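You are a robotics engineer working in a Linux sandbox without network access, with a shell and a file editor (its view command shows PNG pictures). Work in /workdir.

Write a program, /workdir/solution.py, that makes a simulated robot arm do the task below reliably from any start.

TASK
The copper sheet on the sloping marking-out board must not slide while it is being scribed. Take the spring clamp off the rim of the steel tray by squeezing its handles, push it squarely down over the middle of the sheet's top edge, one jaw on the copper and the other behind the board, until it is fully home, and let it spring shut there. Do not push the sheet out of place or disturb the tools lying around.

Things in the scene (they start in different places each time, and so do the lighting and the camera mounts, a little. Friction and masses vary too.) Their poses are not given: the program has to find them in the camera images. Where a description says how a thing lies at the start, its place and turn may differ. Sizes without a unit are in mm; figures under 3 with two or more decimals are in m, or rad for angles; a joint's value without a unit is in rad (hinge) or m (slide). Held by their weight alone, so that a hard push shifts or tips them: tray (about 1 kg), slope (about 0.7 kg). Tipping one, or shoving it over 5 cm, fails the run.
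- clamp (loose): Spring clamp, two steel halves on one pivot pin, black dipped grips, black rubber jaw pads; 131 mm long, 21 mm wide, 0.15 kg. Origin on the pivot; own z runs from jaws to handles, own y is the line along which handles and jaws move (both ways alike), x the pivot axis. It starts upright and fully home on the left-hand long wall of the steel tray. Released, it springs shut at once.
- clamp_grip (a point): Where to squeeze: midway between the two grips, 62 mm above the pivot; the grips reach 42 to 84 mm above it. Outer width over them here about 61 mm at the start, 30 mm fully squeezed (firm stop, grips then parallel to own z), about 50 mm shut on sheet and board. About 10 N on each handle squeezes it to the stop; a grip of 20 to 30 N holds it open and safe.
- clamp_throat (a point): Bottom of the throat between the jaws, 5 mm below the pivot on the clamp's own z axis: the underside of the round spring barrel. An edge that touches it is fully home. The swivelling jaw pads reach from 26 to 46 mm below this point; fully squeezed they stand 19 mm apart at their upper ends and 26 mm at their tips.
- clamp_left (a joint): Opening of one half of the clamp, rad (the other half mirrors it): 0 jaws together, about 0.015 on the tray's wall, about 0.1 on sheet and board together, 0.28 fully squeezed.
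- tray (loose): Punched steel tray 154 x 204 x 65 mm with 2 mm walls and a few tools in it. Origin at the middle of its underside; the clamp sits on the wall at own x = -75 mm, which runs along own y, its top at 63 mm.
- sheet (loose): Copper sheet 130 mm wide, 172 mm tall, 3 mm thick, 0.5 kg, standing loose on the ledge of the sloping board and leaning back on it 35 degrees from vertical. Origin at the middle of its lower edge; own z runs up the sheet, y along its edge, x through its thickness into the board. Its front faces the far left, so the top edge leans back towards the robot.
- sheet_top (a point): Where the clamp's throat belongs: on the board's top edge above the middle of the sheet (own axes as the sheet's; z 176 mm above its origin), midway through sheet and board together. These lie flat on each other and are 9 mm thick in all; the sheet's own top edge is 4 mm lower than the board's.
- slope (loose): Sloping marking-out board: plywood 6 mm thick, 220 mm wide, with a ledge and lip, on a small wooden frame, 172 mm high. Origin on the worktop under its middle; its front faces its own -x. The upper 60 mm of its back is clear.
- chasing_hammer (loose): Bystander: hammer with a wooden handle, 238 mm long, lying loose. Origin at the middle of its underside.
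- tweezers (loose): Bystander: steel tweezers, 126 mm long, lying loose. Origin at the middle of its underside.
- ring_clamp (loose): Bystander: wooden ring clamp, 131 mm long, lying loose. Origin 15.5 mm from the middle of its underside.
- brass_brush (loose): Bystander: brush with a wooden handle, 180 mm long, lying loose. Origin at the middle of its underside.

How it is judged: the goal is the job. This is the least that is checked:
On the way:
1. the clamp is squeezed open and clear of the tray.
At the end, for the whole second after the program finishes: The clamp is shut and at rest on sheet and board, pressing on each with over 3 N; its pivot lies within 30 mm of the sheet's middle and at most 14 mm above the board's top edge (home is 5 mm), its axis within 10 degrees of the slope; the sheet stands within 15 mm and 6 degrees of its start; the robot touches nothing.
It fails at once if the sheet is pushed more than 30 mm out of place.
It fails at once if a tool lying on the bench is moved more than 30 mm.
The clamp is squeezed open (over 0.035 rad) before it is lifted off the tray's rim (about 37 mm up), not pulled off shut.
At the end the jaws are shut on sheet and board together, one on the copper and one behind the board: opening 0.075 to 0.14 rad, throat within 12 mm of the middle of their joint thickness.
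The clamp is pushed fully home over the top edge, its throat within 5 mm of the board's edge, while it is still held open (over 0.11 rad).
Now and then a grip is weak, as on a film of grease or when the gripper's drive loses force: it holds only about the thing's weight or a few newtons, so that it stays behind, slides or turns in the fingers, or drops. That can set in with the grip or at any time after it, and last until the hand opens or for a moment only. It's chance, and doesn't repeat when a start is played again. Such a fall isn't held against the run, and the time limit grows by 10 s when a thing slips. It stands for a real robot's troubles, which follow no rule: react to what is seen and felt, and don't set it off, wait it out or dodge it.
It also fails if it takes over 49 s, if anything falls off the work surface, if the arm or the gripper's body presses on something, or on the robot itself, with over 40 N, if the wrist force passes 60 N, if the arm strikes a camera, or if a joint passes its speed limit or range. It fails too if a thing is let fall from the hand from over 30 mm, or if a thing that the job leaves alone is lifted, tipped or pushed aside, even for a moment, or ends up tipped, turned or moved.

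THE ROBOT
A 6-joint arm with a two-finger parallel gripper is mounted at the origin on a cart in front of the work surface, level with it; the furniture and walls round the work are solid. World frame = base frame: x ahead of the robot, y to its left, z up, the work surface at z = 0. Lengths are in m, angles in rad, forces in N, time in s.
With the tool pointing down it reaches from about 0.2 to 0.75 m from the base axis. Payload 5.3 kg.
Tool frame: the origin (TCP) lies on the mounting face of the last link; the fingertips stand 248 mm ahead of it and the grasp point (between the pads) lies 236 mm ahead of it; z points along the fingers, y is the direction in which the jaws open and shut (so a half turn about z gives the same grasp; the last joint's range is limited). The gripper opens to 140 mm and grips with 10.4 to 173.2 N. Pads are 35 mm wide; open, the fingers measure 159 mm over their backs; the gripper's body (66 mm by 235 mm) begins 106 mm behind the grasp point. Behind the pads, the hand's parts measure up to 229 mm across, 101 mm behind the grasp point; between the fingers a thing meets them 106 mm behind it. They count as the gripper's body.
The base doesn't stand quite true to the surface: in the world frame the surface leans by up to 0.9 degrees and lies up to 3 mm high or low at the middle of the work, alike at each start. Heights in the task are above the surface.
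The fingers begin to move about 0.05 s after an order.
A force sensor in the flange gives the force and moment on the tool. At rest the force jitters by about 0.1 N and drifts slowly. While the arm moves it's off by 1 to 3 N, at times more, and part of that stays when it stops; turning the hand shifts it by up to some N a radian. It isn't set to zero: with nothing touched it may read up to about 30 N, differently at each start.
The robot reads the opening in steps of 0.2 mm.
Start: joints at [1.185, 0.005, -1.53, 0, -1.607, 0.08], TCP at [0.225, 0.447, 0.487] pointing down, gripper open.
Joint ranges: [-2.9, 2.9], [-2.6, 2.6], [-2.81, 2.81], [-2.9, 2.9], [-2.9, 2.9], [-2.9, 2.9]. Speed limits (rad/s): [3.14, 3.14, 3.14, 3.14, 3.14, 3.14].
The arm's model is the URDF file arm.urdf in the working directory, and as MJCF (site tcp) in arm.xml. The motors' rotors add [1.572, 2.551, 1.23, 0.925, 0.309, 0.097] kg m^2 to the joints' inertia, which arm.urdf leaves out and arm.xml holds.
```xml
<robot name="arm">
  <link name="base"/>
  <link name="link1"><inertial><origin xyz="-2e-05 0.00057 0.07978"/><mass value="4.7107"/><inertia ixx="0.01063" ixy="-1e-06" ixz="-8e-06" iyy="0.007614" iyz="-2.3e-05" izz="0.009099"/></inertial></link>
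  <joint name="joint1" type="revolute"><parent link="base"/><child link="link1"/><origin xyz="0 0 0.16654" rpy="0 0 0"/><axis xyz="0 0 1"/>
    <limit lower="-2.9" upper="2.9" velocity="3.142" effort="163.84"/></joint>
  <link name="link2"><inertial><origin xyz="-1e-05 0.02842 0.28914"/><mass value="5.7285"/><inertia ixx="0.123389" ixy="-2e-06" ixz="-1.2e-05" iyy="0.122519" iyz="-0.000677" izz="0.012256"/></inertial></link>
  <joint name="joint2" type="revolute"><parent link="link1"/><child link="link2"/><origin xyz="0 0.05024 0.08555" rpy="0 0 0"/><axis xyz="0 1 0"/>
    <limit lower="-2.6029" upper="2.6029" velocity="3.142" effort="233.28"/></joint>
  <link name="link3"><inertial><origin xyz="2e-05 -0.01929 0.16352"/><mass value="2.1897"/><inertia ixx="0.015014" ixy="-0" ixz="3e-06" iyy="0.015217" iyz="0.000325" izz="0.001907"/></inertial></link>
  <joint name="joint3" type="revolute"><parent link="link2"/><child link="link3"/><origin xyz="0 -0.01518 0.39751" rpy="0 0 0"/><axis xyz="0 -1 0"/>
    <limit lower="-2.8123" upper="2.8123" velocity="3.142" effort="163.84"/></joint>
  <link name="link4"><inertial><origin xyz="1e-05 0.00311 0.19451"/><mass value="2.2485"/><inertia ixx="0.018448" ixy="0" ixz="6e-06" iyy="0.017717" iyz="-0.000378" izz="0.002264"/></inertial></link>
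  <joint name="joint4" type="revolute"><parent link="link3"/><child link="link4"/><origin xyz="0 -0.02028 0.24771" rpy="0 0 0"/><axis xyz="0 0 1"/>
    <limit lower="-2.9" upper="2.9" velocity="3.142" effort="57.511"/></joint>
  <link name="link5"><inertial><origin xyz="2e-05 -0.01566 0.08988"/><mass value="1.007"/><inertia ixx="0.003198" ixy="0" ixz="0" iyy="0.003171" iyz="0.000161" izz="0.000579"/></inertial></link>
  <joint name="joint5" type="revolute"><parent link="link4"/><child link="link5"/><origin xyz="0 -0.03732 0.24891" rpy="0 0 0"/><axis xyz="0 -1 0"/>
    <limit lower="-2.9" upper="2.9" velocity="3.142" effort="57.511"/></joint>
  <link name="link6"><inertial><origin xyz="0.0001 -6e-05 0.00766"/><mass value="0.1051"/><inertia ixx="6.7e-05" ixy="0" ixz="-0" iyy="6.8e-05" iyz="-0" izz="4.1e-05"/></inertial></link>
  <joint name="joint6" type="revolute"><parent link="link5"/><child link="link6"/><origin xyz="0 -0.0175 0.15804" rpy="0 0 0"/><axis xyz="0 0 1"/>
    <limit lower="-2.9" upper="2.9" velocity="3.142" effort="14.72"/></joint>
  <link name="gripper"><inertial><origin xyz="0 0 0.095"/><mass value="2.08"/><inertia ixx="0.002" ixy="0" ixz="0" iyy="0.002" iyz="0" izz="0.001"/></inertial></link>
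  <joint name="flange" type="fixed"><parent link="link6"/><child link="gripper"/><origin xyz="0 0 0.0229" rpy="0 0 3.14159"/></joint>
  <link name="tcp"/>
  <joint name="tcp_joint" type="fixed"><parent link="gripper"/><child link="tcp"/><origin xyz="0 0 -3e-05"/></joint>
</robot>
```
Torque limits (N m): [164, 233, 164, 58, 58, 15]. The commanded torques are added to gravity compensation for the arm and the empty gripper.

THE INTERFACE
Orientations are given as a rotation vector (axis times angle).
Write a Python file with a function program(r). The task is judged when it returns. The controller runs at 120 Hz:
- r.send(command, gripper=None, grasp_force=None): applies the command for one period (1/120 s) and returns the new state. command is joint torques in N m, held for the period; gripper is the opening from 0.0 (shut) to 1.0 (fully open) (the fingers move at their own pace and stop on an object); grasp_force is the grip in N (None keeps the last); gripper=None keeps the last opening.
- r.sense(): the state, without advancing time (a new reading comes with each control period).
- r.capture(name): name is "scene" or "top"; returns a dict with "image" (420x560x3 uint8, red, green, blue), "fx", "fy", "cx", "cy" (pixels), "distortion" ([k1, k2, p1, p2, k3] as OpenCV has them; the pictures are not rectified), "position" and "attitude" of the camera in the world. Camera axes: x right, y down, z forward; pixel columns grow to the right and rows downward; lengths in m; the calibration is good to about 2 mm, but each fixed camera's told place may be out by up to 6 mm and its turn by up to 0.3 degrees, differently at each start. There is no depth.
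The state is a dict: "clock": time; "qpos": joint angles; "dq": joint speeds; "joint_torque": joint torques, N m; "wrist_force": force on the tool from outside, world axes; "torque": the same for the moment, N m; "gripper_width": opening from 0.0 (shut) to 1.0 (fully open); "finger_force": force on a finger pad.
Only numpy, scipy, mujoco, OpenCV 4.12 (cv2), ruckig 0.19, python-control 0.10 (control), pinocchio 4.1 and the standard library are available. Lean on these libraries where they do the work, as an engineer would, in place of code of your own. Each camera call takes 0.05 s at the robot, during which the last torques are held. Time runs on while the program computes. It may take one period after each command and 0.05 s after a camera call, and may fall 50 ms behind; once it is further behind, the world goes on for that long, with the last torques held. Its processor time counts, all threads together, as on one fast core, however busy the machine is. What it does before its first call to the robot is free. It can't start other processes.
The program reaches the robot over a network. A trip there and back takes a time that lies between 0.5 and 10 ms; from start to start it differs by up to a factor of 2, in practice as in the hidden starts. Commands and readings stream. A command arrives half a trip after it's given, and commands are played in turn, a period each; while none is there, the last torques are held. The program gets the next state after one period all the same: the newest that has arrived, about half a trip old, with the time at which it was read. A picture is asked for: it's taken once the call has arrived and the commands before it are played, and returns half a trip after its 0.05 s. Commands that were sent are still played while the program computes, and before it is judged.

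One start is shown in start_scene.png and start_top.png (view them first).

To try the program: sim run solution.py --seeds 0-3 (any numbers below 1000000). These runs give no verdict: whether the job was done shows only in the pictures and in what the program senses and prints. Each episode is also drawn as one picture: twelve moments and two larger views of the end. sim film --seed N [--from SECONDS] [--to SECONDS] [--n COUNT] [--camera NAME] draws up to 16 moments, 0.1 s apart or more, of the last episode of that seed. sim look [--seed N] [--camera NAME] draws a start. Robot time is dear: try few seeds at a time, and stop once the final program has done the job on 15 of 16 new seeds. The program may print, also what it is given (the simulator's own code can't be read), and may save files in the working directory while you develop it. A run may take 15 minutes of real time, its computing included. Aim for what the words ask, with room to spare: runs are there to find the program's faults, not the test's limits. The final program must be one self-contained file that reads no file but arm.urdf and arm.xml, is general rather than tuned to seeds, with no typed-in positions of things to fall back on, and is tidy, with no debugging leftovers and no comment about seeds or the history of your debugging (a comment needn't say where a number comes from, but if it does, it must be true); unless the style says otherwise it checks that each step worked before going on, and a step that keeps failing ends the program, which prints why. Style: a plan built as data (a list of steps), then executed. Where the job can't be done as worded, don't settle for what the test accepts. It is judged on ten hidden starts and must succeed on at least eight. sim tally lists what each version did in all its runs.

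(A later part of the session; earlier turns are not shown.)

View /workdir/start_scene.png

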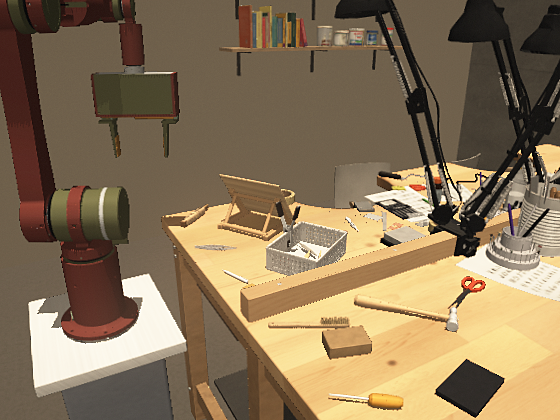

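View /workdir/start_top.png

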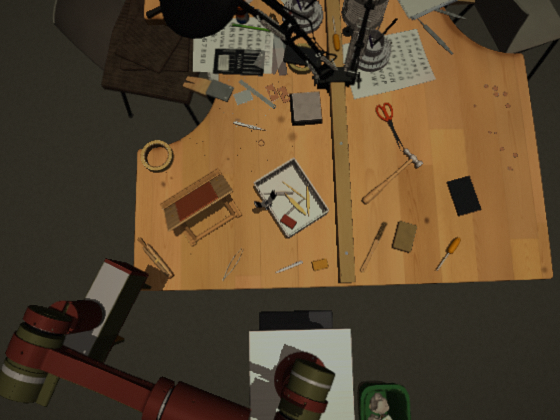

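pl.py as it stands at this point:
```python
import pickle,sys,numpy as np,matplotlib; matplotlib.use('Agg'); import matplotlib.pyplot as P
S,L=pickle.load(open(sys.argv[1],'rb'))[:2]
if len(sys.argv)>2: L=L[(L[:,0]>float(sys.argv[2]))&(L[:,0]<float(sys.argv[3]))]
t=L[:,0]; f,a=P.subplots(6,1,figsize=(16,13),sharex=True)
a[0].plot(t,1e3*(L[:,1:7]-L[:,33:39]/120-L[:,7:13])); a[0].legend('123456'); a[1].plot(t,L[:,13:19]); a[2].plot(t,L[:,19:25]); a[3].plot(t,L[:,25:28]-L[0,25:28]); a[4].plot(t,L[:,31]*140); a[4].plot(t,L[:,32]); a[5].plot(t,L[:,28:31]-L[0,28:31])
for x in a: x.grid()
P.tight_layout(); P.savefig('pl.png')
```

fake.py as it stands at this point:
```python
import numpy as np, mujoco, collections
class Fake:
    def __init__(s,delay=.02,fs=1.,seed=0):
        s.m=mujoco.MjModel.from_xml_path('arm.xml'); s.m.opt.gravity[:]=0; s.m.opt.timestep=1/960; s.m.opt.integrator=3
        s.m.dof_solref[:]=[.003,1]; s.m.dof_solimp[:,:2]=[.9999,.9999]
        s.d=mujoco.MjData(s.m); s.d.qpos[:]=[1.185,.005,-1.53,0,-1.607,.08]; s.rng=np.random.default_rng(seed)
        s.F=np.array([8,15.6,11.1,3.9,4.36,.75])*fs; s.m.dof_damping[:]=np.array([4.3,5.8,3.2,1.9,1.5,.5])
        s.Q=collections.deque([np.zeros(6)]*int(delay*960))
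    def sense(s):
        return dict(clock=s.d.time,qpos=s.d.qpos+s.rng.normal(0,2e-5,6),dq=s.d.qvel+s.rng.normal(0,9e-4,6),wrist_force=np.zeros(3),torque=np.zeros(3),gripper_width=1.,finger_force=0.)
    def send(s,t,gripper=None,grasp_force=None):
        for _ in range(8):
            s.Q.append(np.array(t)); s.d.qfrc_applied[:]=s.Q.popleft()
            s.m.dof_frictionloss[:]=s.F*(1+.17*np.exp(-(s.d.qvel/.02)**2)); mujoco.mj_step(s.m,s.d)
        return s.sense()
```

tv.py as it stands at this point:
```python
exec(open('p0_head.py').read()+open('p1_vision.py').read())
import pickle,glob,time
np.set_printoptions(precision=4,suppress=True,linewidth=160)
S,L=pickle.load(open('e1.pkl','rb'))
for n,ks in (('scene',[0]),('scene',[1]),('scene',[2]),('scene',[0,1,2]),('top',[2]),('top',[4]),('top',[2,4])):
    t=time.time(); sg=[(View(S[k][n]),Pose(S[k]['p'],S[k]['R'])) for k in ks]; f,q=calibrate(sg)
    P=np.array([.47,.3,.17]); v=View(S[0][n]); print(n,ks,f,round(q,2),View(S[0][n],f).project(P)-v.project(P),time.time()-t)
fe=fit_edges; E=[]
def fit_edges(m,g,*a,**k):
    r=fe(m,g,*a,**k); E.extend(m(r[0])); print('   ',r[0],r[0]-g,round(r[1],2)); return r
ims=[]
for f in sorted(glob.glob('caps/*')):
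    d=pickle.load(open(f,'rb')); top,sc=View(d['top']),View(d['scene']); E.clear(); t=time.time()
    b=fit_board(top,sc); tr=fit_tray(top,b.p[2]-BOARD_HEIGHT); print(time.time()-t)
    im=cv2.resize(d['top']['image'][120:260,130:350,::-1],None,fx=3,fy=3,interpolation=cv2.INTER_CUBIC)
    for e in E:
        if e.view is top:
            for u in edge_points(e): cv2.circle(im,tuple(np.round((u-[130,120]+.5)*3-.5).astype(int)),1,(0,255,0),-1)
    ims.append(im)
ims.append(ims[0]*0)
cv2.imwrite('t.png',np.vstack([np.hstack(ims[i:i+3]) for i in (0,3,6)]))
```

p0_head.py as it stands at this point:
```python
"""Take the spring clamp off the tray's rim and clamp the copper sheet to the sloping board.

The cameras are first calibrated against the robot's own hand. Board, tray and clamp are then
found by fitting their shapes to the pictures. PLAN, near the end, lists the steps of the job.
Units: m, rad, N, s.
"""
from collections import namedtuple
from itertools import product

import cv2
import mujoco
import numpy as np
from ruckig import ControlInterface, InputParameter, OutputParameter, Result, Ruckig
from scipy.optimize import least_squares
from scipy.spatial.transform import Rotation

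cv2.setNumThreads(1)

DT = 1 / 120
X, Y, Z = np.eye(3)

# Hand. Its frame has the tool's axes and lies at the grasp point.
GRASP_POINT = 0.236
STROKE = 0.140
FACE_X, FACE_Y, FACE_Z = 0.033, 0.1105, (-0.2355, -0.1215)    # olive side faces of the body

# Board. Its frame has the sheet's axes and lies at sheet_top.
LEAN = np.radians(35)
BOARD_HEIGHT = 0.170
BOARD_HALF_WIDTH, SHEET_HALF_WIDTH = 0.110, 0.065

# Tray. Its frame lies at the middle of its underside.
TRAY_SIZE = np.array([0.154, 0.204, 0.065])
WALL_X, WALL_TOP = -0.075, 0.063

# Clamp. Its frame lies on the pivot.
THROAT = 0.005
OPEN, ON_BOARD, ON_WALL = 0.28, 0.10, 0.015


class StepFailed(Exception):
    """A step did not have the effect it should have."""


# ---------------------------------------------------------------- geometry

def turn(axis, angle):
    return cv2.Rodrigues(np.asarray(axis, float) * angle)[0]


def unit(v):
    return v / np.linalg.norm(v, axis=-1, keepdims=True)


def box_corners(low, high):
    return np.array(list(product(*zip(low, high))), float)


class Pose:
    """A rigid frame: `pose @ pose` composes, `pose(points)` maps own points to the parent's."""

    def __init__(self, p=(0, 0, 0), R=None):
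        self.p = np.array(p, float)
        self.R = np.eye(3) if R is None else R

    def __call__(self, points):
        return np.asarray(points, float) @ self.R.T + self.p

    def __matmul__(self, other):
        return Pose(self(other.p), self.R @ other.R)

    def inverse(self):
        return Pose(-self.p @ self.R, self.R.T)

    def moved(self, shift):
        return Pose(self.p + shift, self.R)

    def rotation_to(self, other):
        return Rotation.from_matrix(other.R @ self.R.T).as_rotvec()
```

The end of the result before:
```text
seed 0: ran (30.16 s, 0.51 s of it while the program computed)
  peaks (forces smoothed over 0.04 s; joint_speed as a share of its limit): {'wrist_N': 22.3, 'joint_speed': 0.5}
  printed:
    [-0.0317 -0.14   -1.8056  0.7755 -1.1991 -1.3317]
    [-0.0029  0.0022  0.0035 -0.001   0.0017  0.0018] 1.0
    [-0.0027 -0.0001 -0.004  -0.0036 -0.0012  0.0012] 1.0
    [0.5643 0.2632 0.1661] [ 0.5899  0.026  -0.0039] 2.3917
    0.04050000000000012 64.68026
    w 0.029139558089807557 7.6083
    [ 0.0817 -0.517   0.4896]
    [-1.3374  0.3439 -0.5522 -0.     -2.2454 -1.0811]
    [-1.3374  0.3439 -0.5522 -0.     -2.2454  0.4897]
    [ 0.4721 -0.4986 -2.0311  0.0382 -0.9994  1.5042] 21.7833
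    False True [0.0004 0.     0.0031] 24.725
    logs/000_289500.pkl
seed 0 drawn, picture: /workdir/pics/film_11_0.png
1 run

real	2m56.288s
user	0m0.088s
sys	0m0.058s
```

```bash
cd /workdir; python pl.py logs/000*; cat > base.py <<'E'
exec(open('p0_head.py').read()+open('p1_vision.py').read()+open('p3_arm.py').read())
import pickle,glob,time,sys
from fake import Fake
np.set_printoptions(precision=4,suppress=True,linewidth=160)
A=Arm(Fake())
def crop(v,P,h,n=480,g=.7):
    u=np.round(v.project(np.array(P))); im=cv2.getRectSubPix(v.shot['image'],(2*h+1,2*h+1),tuple(u))[:,:,::-1]
    return cv2.resize((255*(im/255)**g).astype('u1'),(n,n),interpolation=cv2.INTER_CUBIC)
def grid(ims,w=4,fn='t.png'):
    ims=list(ims)+[ims[0]*0]*(-len(ims)%w); cv2.imwrite(fn,np.vstack([np.hstack(ims[i:i+w]) for i in range(0,len(ims),w)]))
E
python - <<'E'
exec(open('base.py').read())
S,L=pickle.load(open(glob.glob('logs/000*')[0],'rb'))
ims=[]
for k,s in enumerate(S[2:]):
    v=View(s['shot']); h=A.forward(s['q']); P=h([0,0,.04]) if k<len(S)-4 else [.56,.26,.17]
    ims.append(crop(v,P,90 if k in(6,7) else 70 if k<2 else 40,400))
grid(ims,5)
E
```

View /workdir/t.png

View /workdir/pl.png

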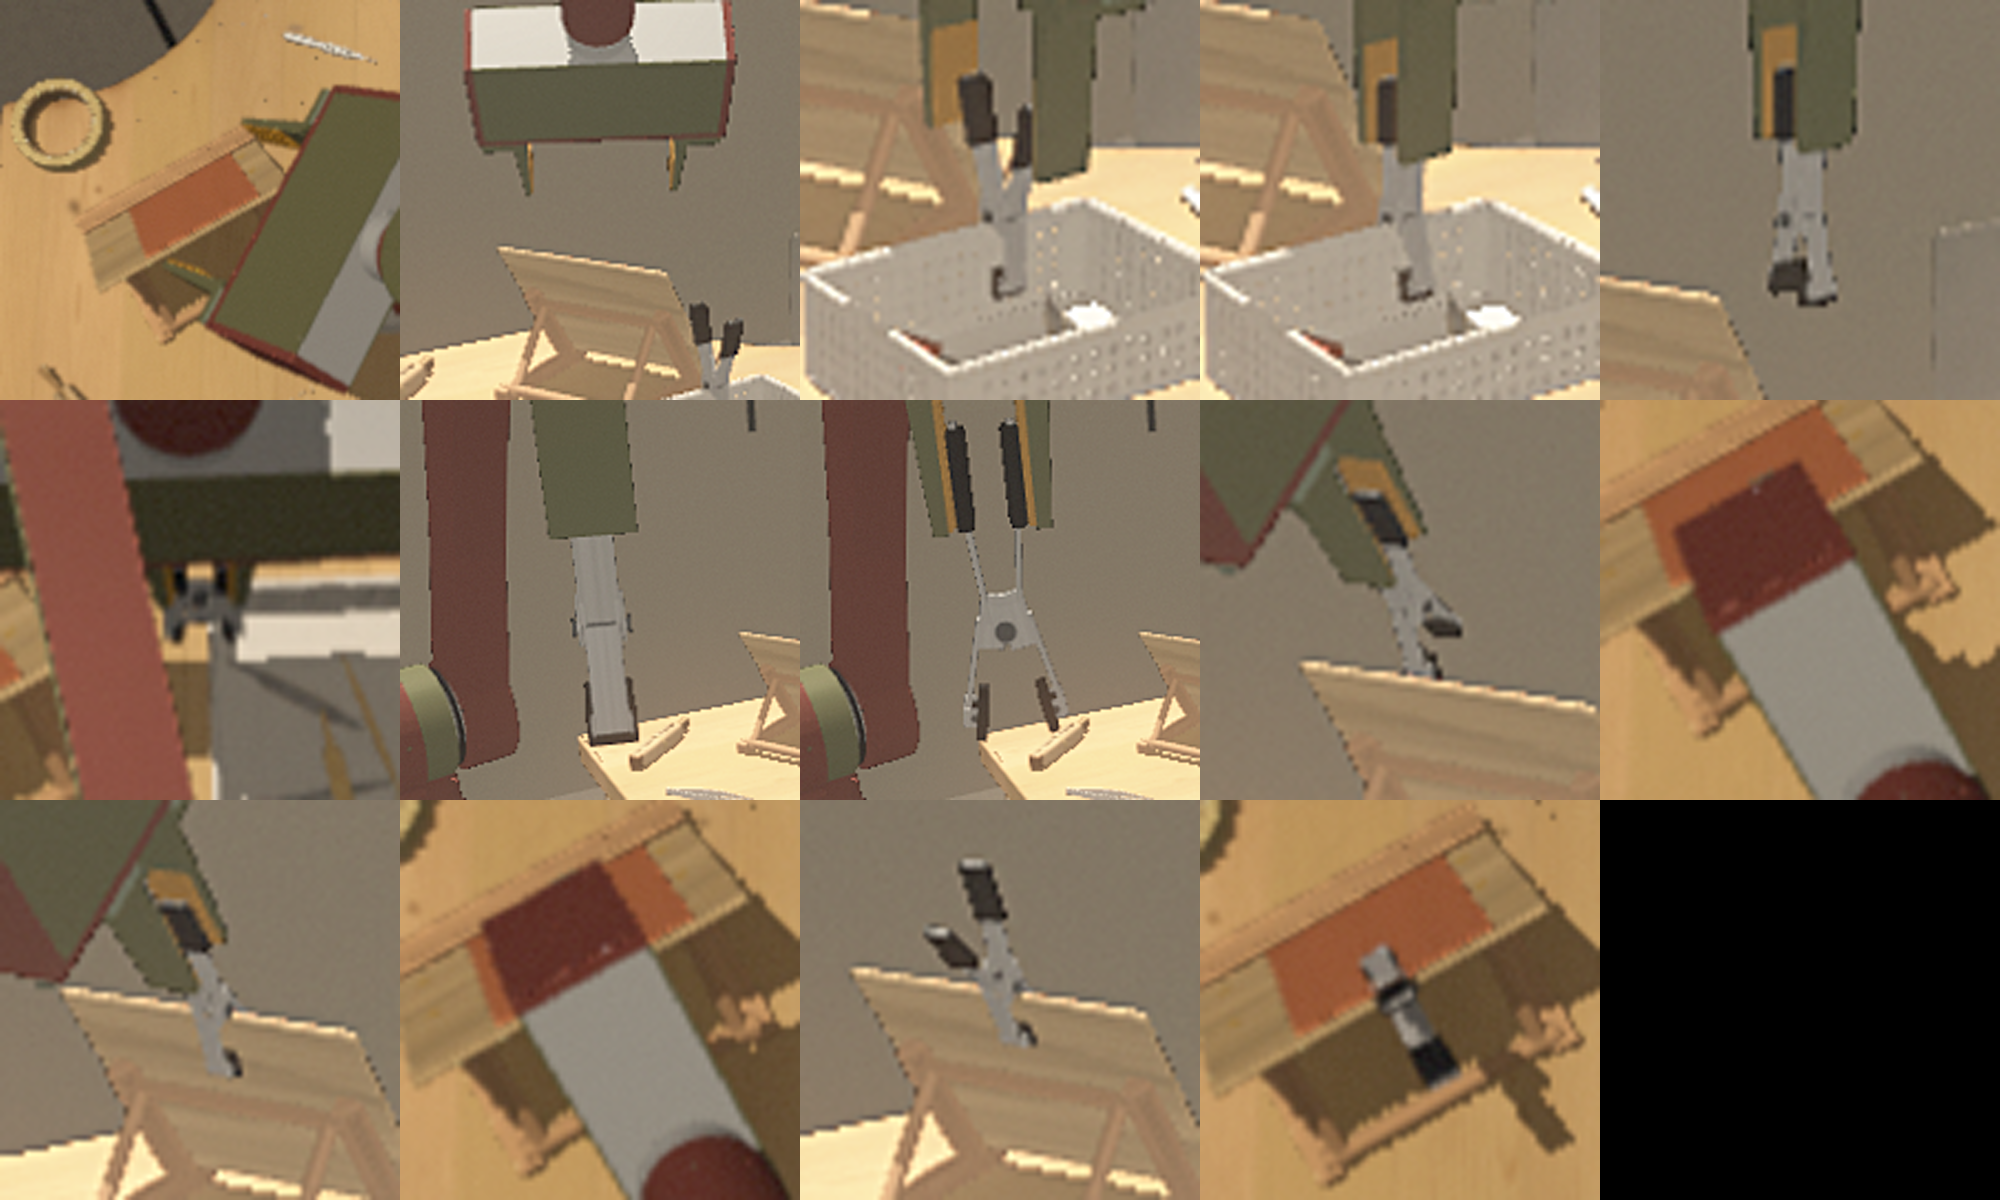

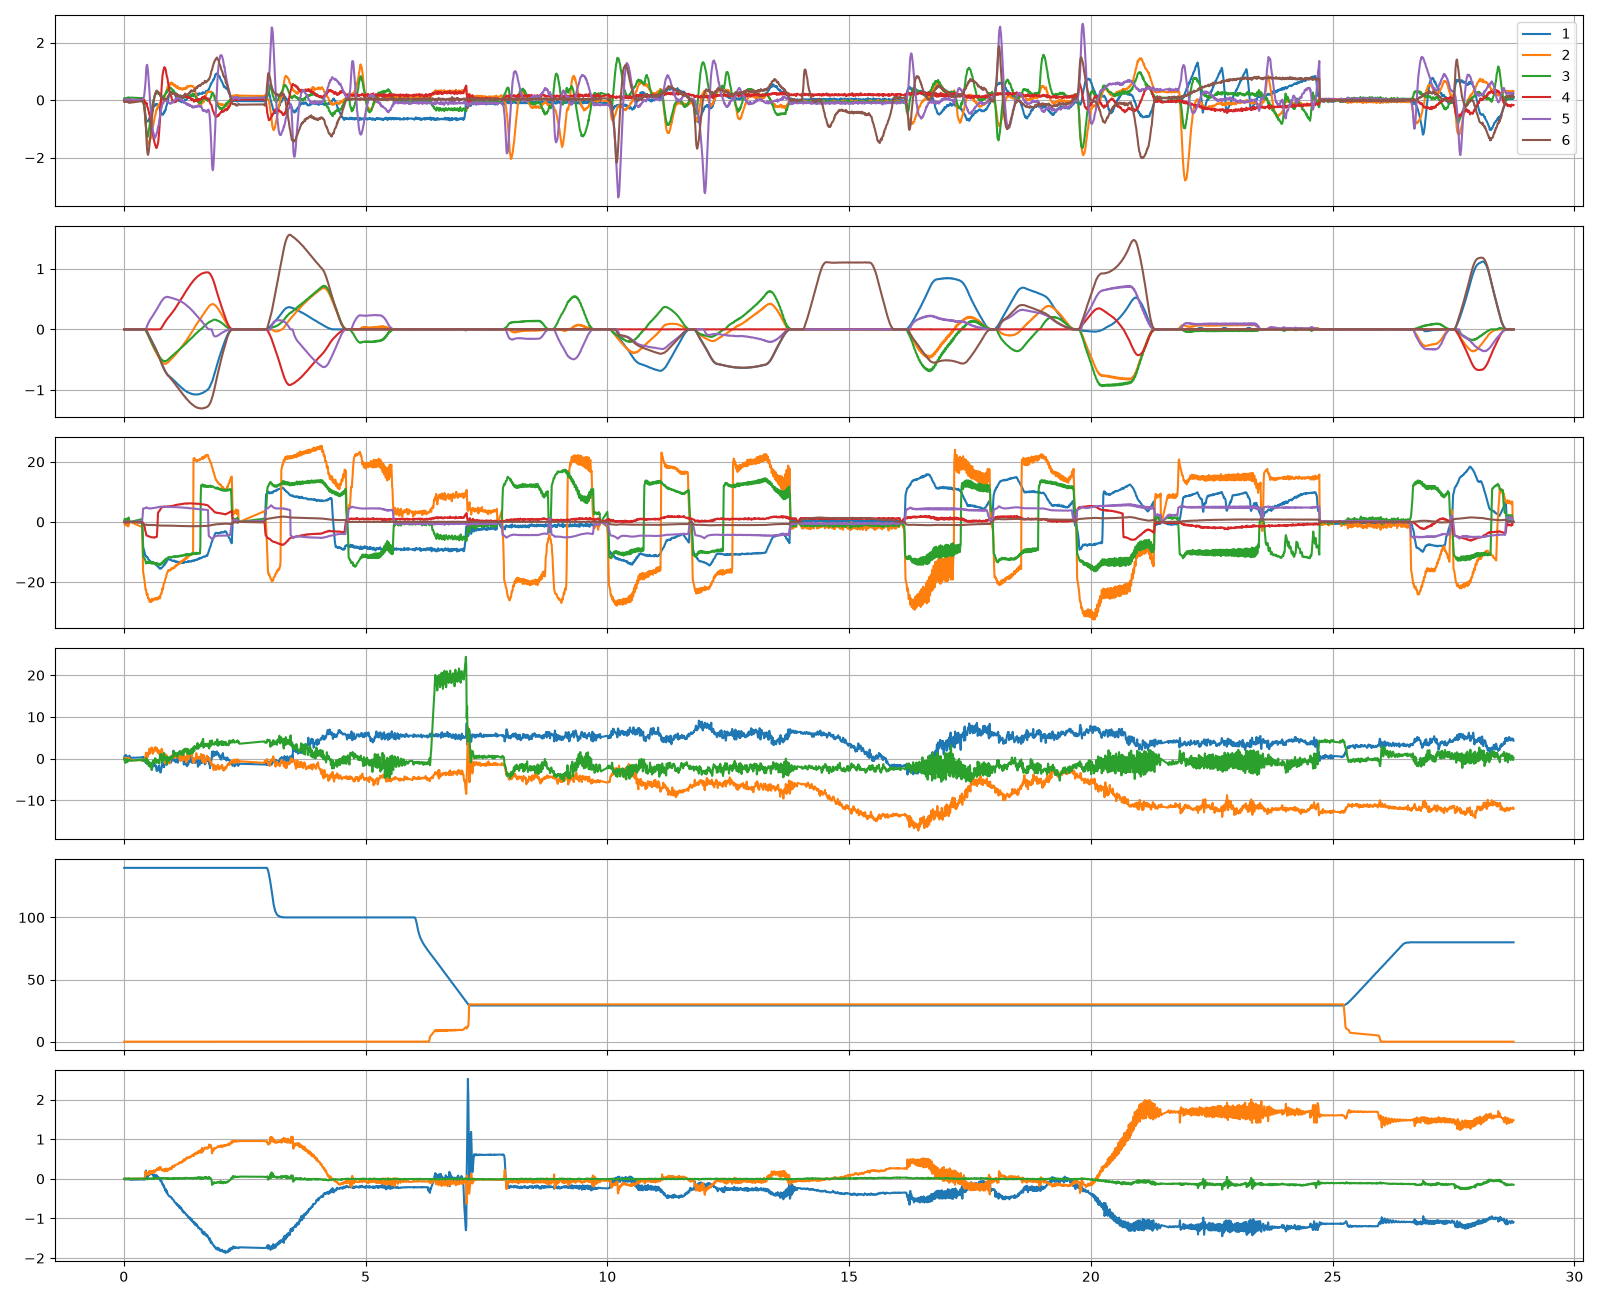

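```bash
cd /workdir; python pl.py logs/000* 22.8 26.3; cp pl.png pl2.png; python pl.py logs/000* 6.0 8.2; python - <<'E'
exec(open('base.py').read())
S,L=pickle.load(open(glob.glob('logs/000*')[0],'rb'))
fs=np.array([-0.0027,-0.0001,-0.004,-0.0036,-0.0012,0.0012])
ims=[]
for k,ax in ((8,0),(9,1)):
    s=S[k]; v=View(s['shot'],fs); h=A.forward(s['q'])
    U,W=np.meshgrid(np.arange(-40,40,1/6),np.arange(-40,120,1/6)); P=np.zeros(U.shape+(3,)); P[...,ax]=U; P[...,2]=W
    im=cv2.remap(s['shot']['image'][:,:,::-1],v.project(h(P/1e3)).astype('f4'),None,cv2.INTER_CUBIC); im=(255*(im/255)**.7).astype('u1'); im[::60,::4]=255; im[::4,::60]=255; ims.append(im)
grid(ims,2)
print(L[-1,39:45])
E
```

View /workdir/pl2.png

View /workdir/pl.png

View /workdir/t.png

```text
[ 8.1248 14.4092 10.9733  3.8678  4.4334  0.7662]
```

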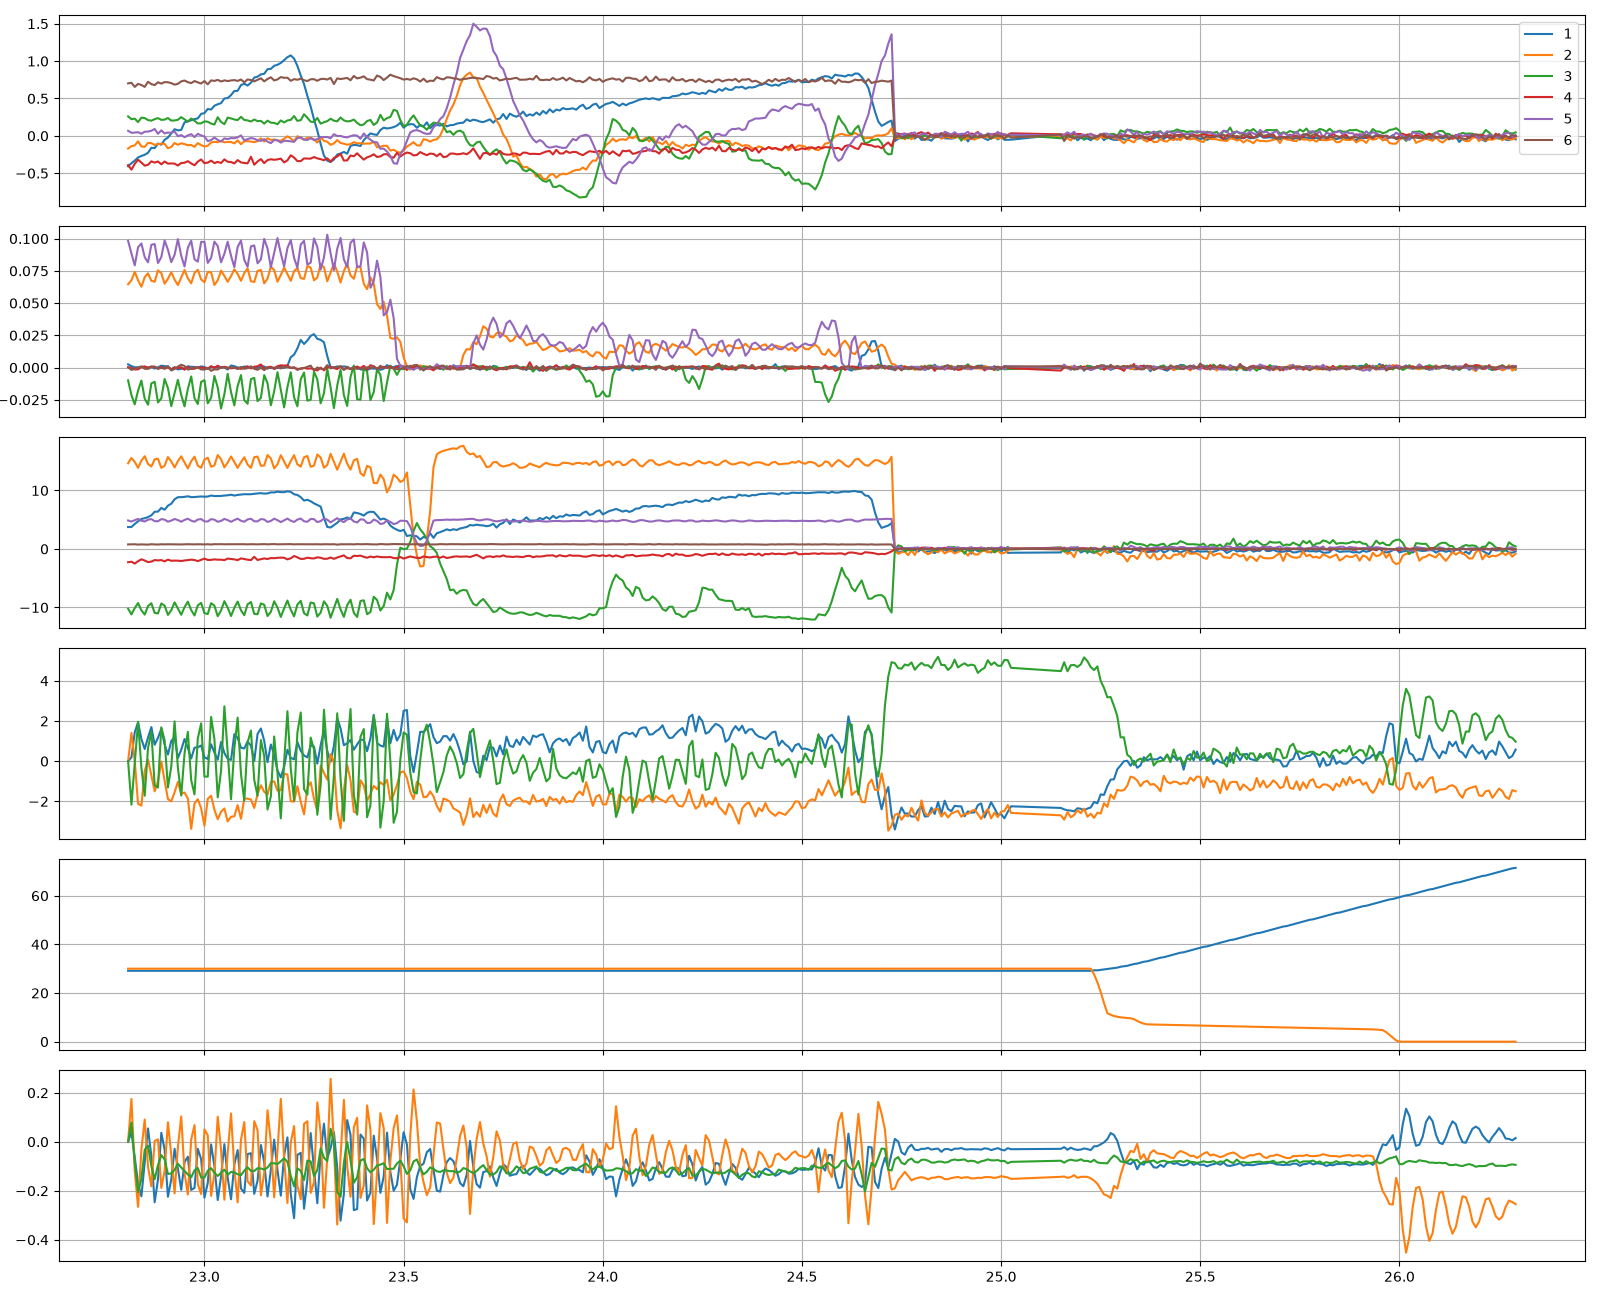

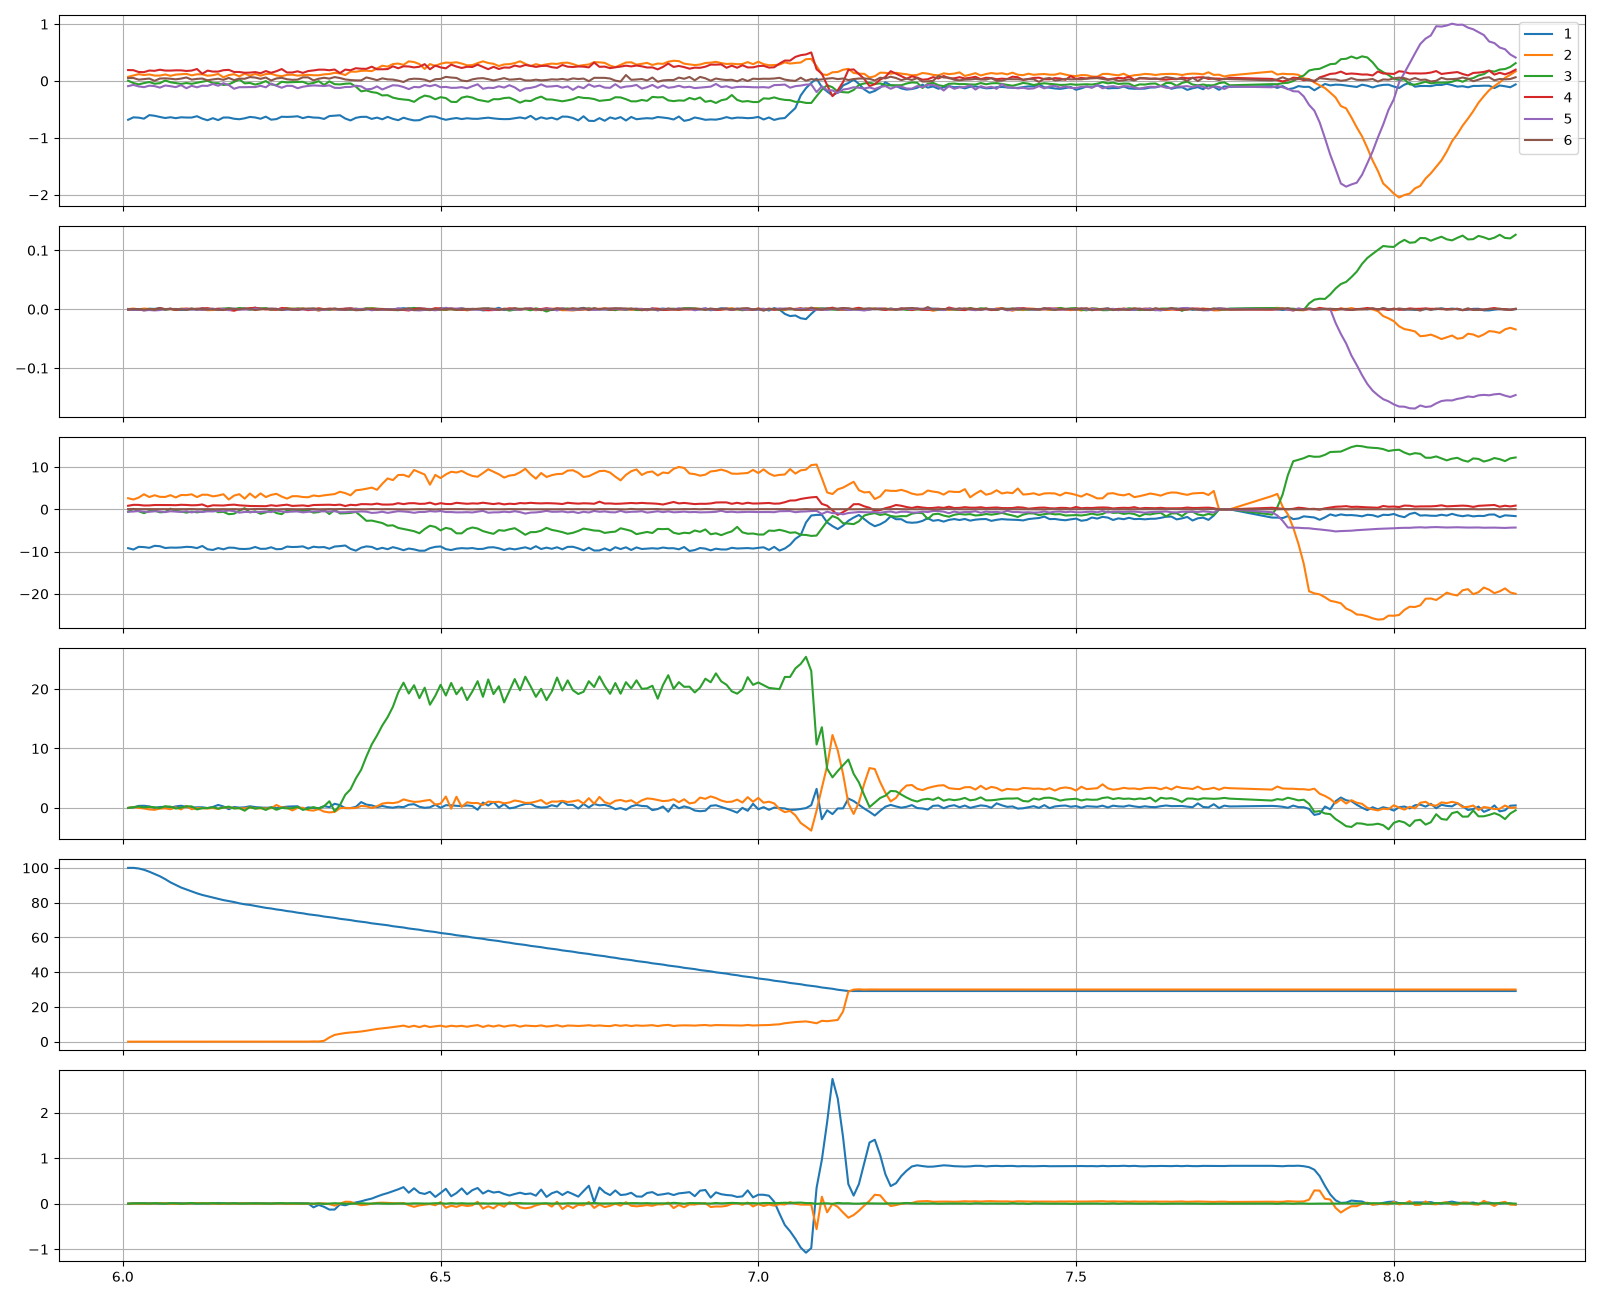

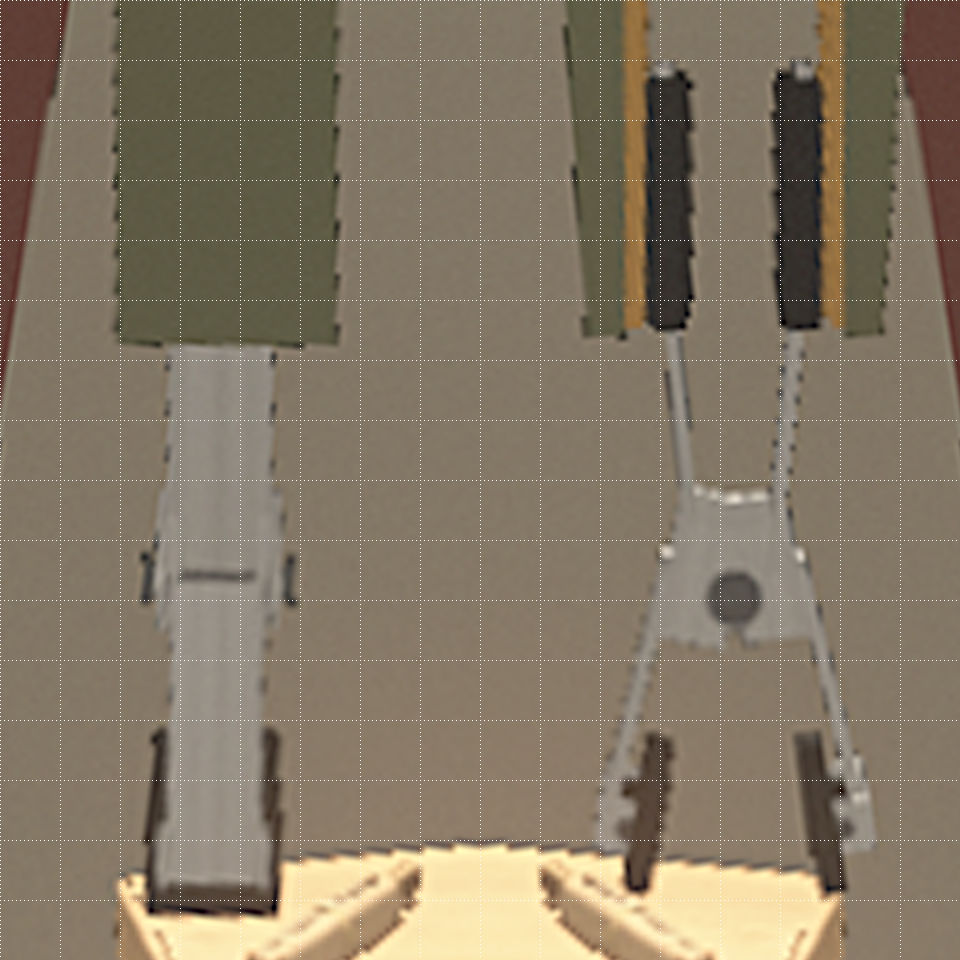

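```bash
cd /workdir; sed -i 's/^BOARD_HEIGHT = 0.170/BOARD_HEIGHT = 0.171/' p0_head.py
cat > p2_clamp.py <<'E'

# ---------------------------------------------------------------- the clamp in the pictures

def clamp_points(opening, jaws):
    """Points in the clamp's black parts and points in its steel parts, in its own frame."""
    def strip(start, end, count, half_width):
        return [[x, y, z] for y, z in np.linspace(start, end, count) for x in (-half_width, 0, half_width)]

    black = strip((10, 45), (10, 81), 4, 7) + strip((13, 45), (13, 81), 4, 7)
    steel = strip((10, 38), (8, 16), 4, 6) + strip((8, 10), (11, -4), 3, 7)
    if jaws:
        black += strip((12, -27), (15.5, -48), 4, 8)
        steel += strip((14, -11), (21, -39), 5, 6)
    halves = [np.array(points) @ turn(X, opening - OPEN).T / 1000 for points in (black, steel)]
    return [np.r_[half, half * [1, -1, 1]] for half in halves]


class ClampFinder:
    """Scores clamp poses by how black and how steel-grey the pictures are where its parts would show."""

    def __init__(self, views, hand=None, width=None):
        self.maps = []
        for view in views:
            level = view.rgb.max(2) / np.percentile(view.rgb[::4, ::4].max(2), 92)
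            black = np.clip((0.29 - level) / 0.12, 0, 1)
            grey = np.clip((view.ratio(2, 1) - 0.80) / 0.08, 0, 1) * (1 - black)
            maps = np.float32([2 * black + 0.8 * grey - 1, 2 * grey + 1.2 * black - 1])
            if hand is not None:
                near = np.sign((view.pose.p - hand.p) @ hand.R[:, 1])
                for low, high in (([-0.0175, width / 2, -0.1], [0.0175, width / 2 + 0.009, 0.012]),
                                  ([-0.033, -0.118, -0.236], [0.033, 0.118, -0.095])):
                    outline = view.project(hand(box_corners(low, high) * [1, near, 1]))
                    for image in maps:
                        cv2.fillConvexPoly(image, cv2.convexHull(np.int32(outline.round())), 0)
            self.maps.append((view, [cv2.GaussianBlur(image, (0, 0), 0.7) for image in maps]))

    def scores(self, places, turns, parts):
        total = 0
        for kind, points in enumerate(parts):
            world = np.float32(places[:, None] + points @ turns.transpose(0, 2, 1))
            for view, maps in self.maps:
                total = total + sample(maps[kind], view.project(world)).mean(1)
        return total / (2 * len(self.maps))

    def search(self, guesses, spread, opening, jaws):
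        """The best pose near any of the guesses, and its score from -1 to 1.

        `spread` says how far it may be shifted along and turned about each of its own axes.
        """
        parts = clamp_points(opening, jaws)
        rough = self.scores(np.array([g.p for g in guesses]), np.array([g.R for g in guesses]),
                            [points[1::3] for points in parts])
        random, results = np.random.default_rng(0), []
        for index in np.argsort(-rough)[:3]:
            pose = guesses[index]
            for scale in (1, 0.7, 0.5, 0.35, 0.25, 0.15):
                steps = random.normal(size=(60, 6)) * spread * scale
                steps = np.r_[steps, -steps]
                scores = self.scores(pose(steps[:, :3]), pose.R @ Rotation.from_rotvec(steps[:, 3:]).as_matrix(), parts)
                step = steps[np.argsort(-scores)[:10]].mean(0)
                pose = pose @ Pose(step[:3], turn(step[3:], 1))
            results.append((pose, self.scores(pose.p[None], pose.R[None], parts)[0]))
        return max(results, key=lambda result: result[1])

    def in_plane(self, frame, along, up, tilts, opening, jaws):
        """Search the frame's x-z plane, from a grid of places and of tilts about its y axis."""
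        turns = [frame.R @ turn(Y, tilt) for tilt in tilts]
        guesses = [Pose(frame([x, 0, z]), R) for x, z, R in product(along, up, turns)]
        return self.search(guesses, [0.004, 0, 0.004, 0, 0.08, 0], opening, jaws)

E
sed -i "s/open('p1_vision.py').read()+/open('p1_vision.py').read()+open('p2_clamp.py').read()+/" base.py
cat >> base.py <<'E'
def draw(v,c,op,h=30,n=400):
    u0=np.round(v.project(c([0,0,.015]))); im=crop(v,c([0,0,.015]),h,n)
    for pts,col in zip(clamp_points(op,True),((0,255,0),(255,100,0))):
        for u in v.project(c(pts)): cv2.circle(im,tuple(np.round((u-u0+h+.5)*n/(2*h+1)-.5).astype(int)),1,col,-1)
    return im
def rel(f,c):
    d=f.inverse()@c; return np.r_[d.p*1e3,np.degrees(Rotation.from_matrix(d.R).as_rotvec())].round(1)
E
cat > tc.py <<'E'
exec(open('base.py').read())
ims=[]
for f in sorted(glob.glob('caps/*')):
    d=pickle.load(open(f,'rb')); h=A.forward(A.q)
    fs,q=calibrate([(View(d['scene']),h)]); top,sc=View(d['top']),View(d['scene'],fs)
    b=fit_board(top,sc); tr=fit_tray(top,b.p[2]-BOARD_HEIGHT); t=time.time()
    fr=tr@Pose([WALL_X,0,WALL_TOP+THROAT],turn(Z,np.pi/2))
    c,s=ClampFinder([top,sc]).in_plane(fr,np.arange(-.09,.091,.006),np.arange(0,.04,.01),np.arange(-.6,.61,.15),ON_WALL,False)
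    print(q,rel(fr,c),s,time.time()-t); ims+=[draw(top,c,ON_WALL,20),draw(sc,c,ON_WALL)]
S,L=pickle.load(open(glob.glob('logs/000*')[0],'rb'))
fs=np.array([-0.0027,-0.0001,-0.004,-0.0036,-0.0012,0.0012]); ft=np.array([-0.0029,0.0022,0.0035,-0.001,0.0017,0.0018])
for k in (6,10):
    s=S[k]; v=View(s['shot'],fs); h=A.forward(s['q']); fr=h@Pose([0,0,.057],turn(Y,np.pi)); t=time.time()
    c,sc=ClampFinder([v],h,.03).in_plane(fr,np.arange(-.04,.041,.008),np.arange(-.04,.041,.008),np.arange(-.9,.91,.15),OPEN,True)
    print(rel(fr,c),sc,time.time()-t); ims.append(draw(v,c,OPEN))
top,sc=View(S[0]['shot'],ft),View(S[1]['shot'],fs); b=fit_board(top,sc)
top,sc=View(S[-1]['shot'],ft),View(S[-2]['shot'],fs); print(rel(b,fit_board(top,sc)))
fr=b@Pose([0,0,THROAT],turn(Z,np.pi/2))
c,s=ClampFinder([top,sc]).in_plane(fr,np.arange(-.09,.091,.006),np.arange(0,.04,.01),np.arange(-.6,.61,.15),ON_BOARD,False)
print(rel(fr,c),s); ims+=[draw(top,c,ON_BOARD,20),draw(sc,c,ON_BOARD)]
grid(ims,5)
E
python tc.py
```

View /workdir/t.png

```text
1.0 [36.6  0.   0.7  0.   0.9 -0. ] 0.5520195 0.1640946865081787
1.0 [-8.7 -0.  -0.1  0.  -0.4 -0. ] 0.6532897 0.17562389373779297
1.0 [-10.5   0.    0.4   0.   -0.2   0. ] 0.4850402 0.23553848266601562
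1.0 [-9.9  0.  -5.9  0.   0.4  0. ] -0.044377916 0.19962811470031738
1.0 [-3.4  0.  -3.7 -0.   1.4  0. ] 0.5169559 0.23381924629211426
1.0 [ 0.8  0.  -0.8 -0.  -0.3 -0. ] 0.51720464 0.2352156639099121
1.0 [-55.    0.    0.3  -0.   -0.5  -0. ] 0.43691522 0.22831082344055176
1.0 [-27.1  -0.   -2.   -0.   -0.4   0. ] 0.37983912 0.2010045051574707
[ 1.5  0.  -0.1  0.  -0.1 -0. ] 0.49370795 0.28704380989074707
[ 2.4  0.  -1.6  0.  -1.6 -0. ] 0.45965892 0.19312191009521484
[ 0.1  0.   0.1 -0.   0.   0. ]
[-3.5  0.   1.1 -0.   1.1  0. ] 0.55601573
```

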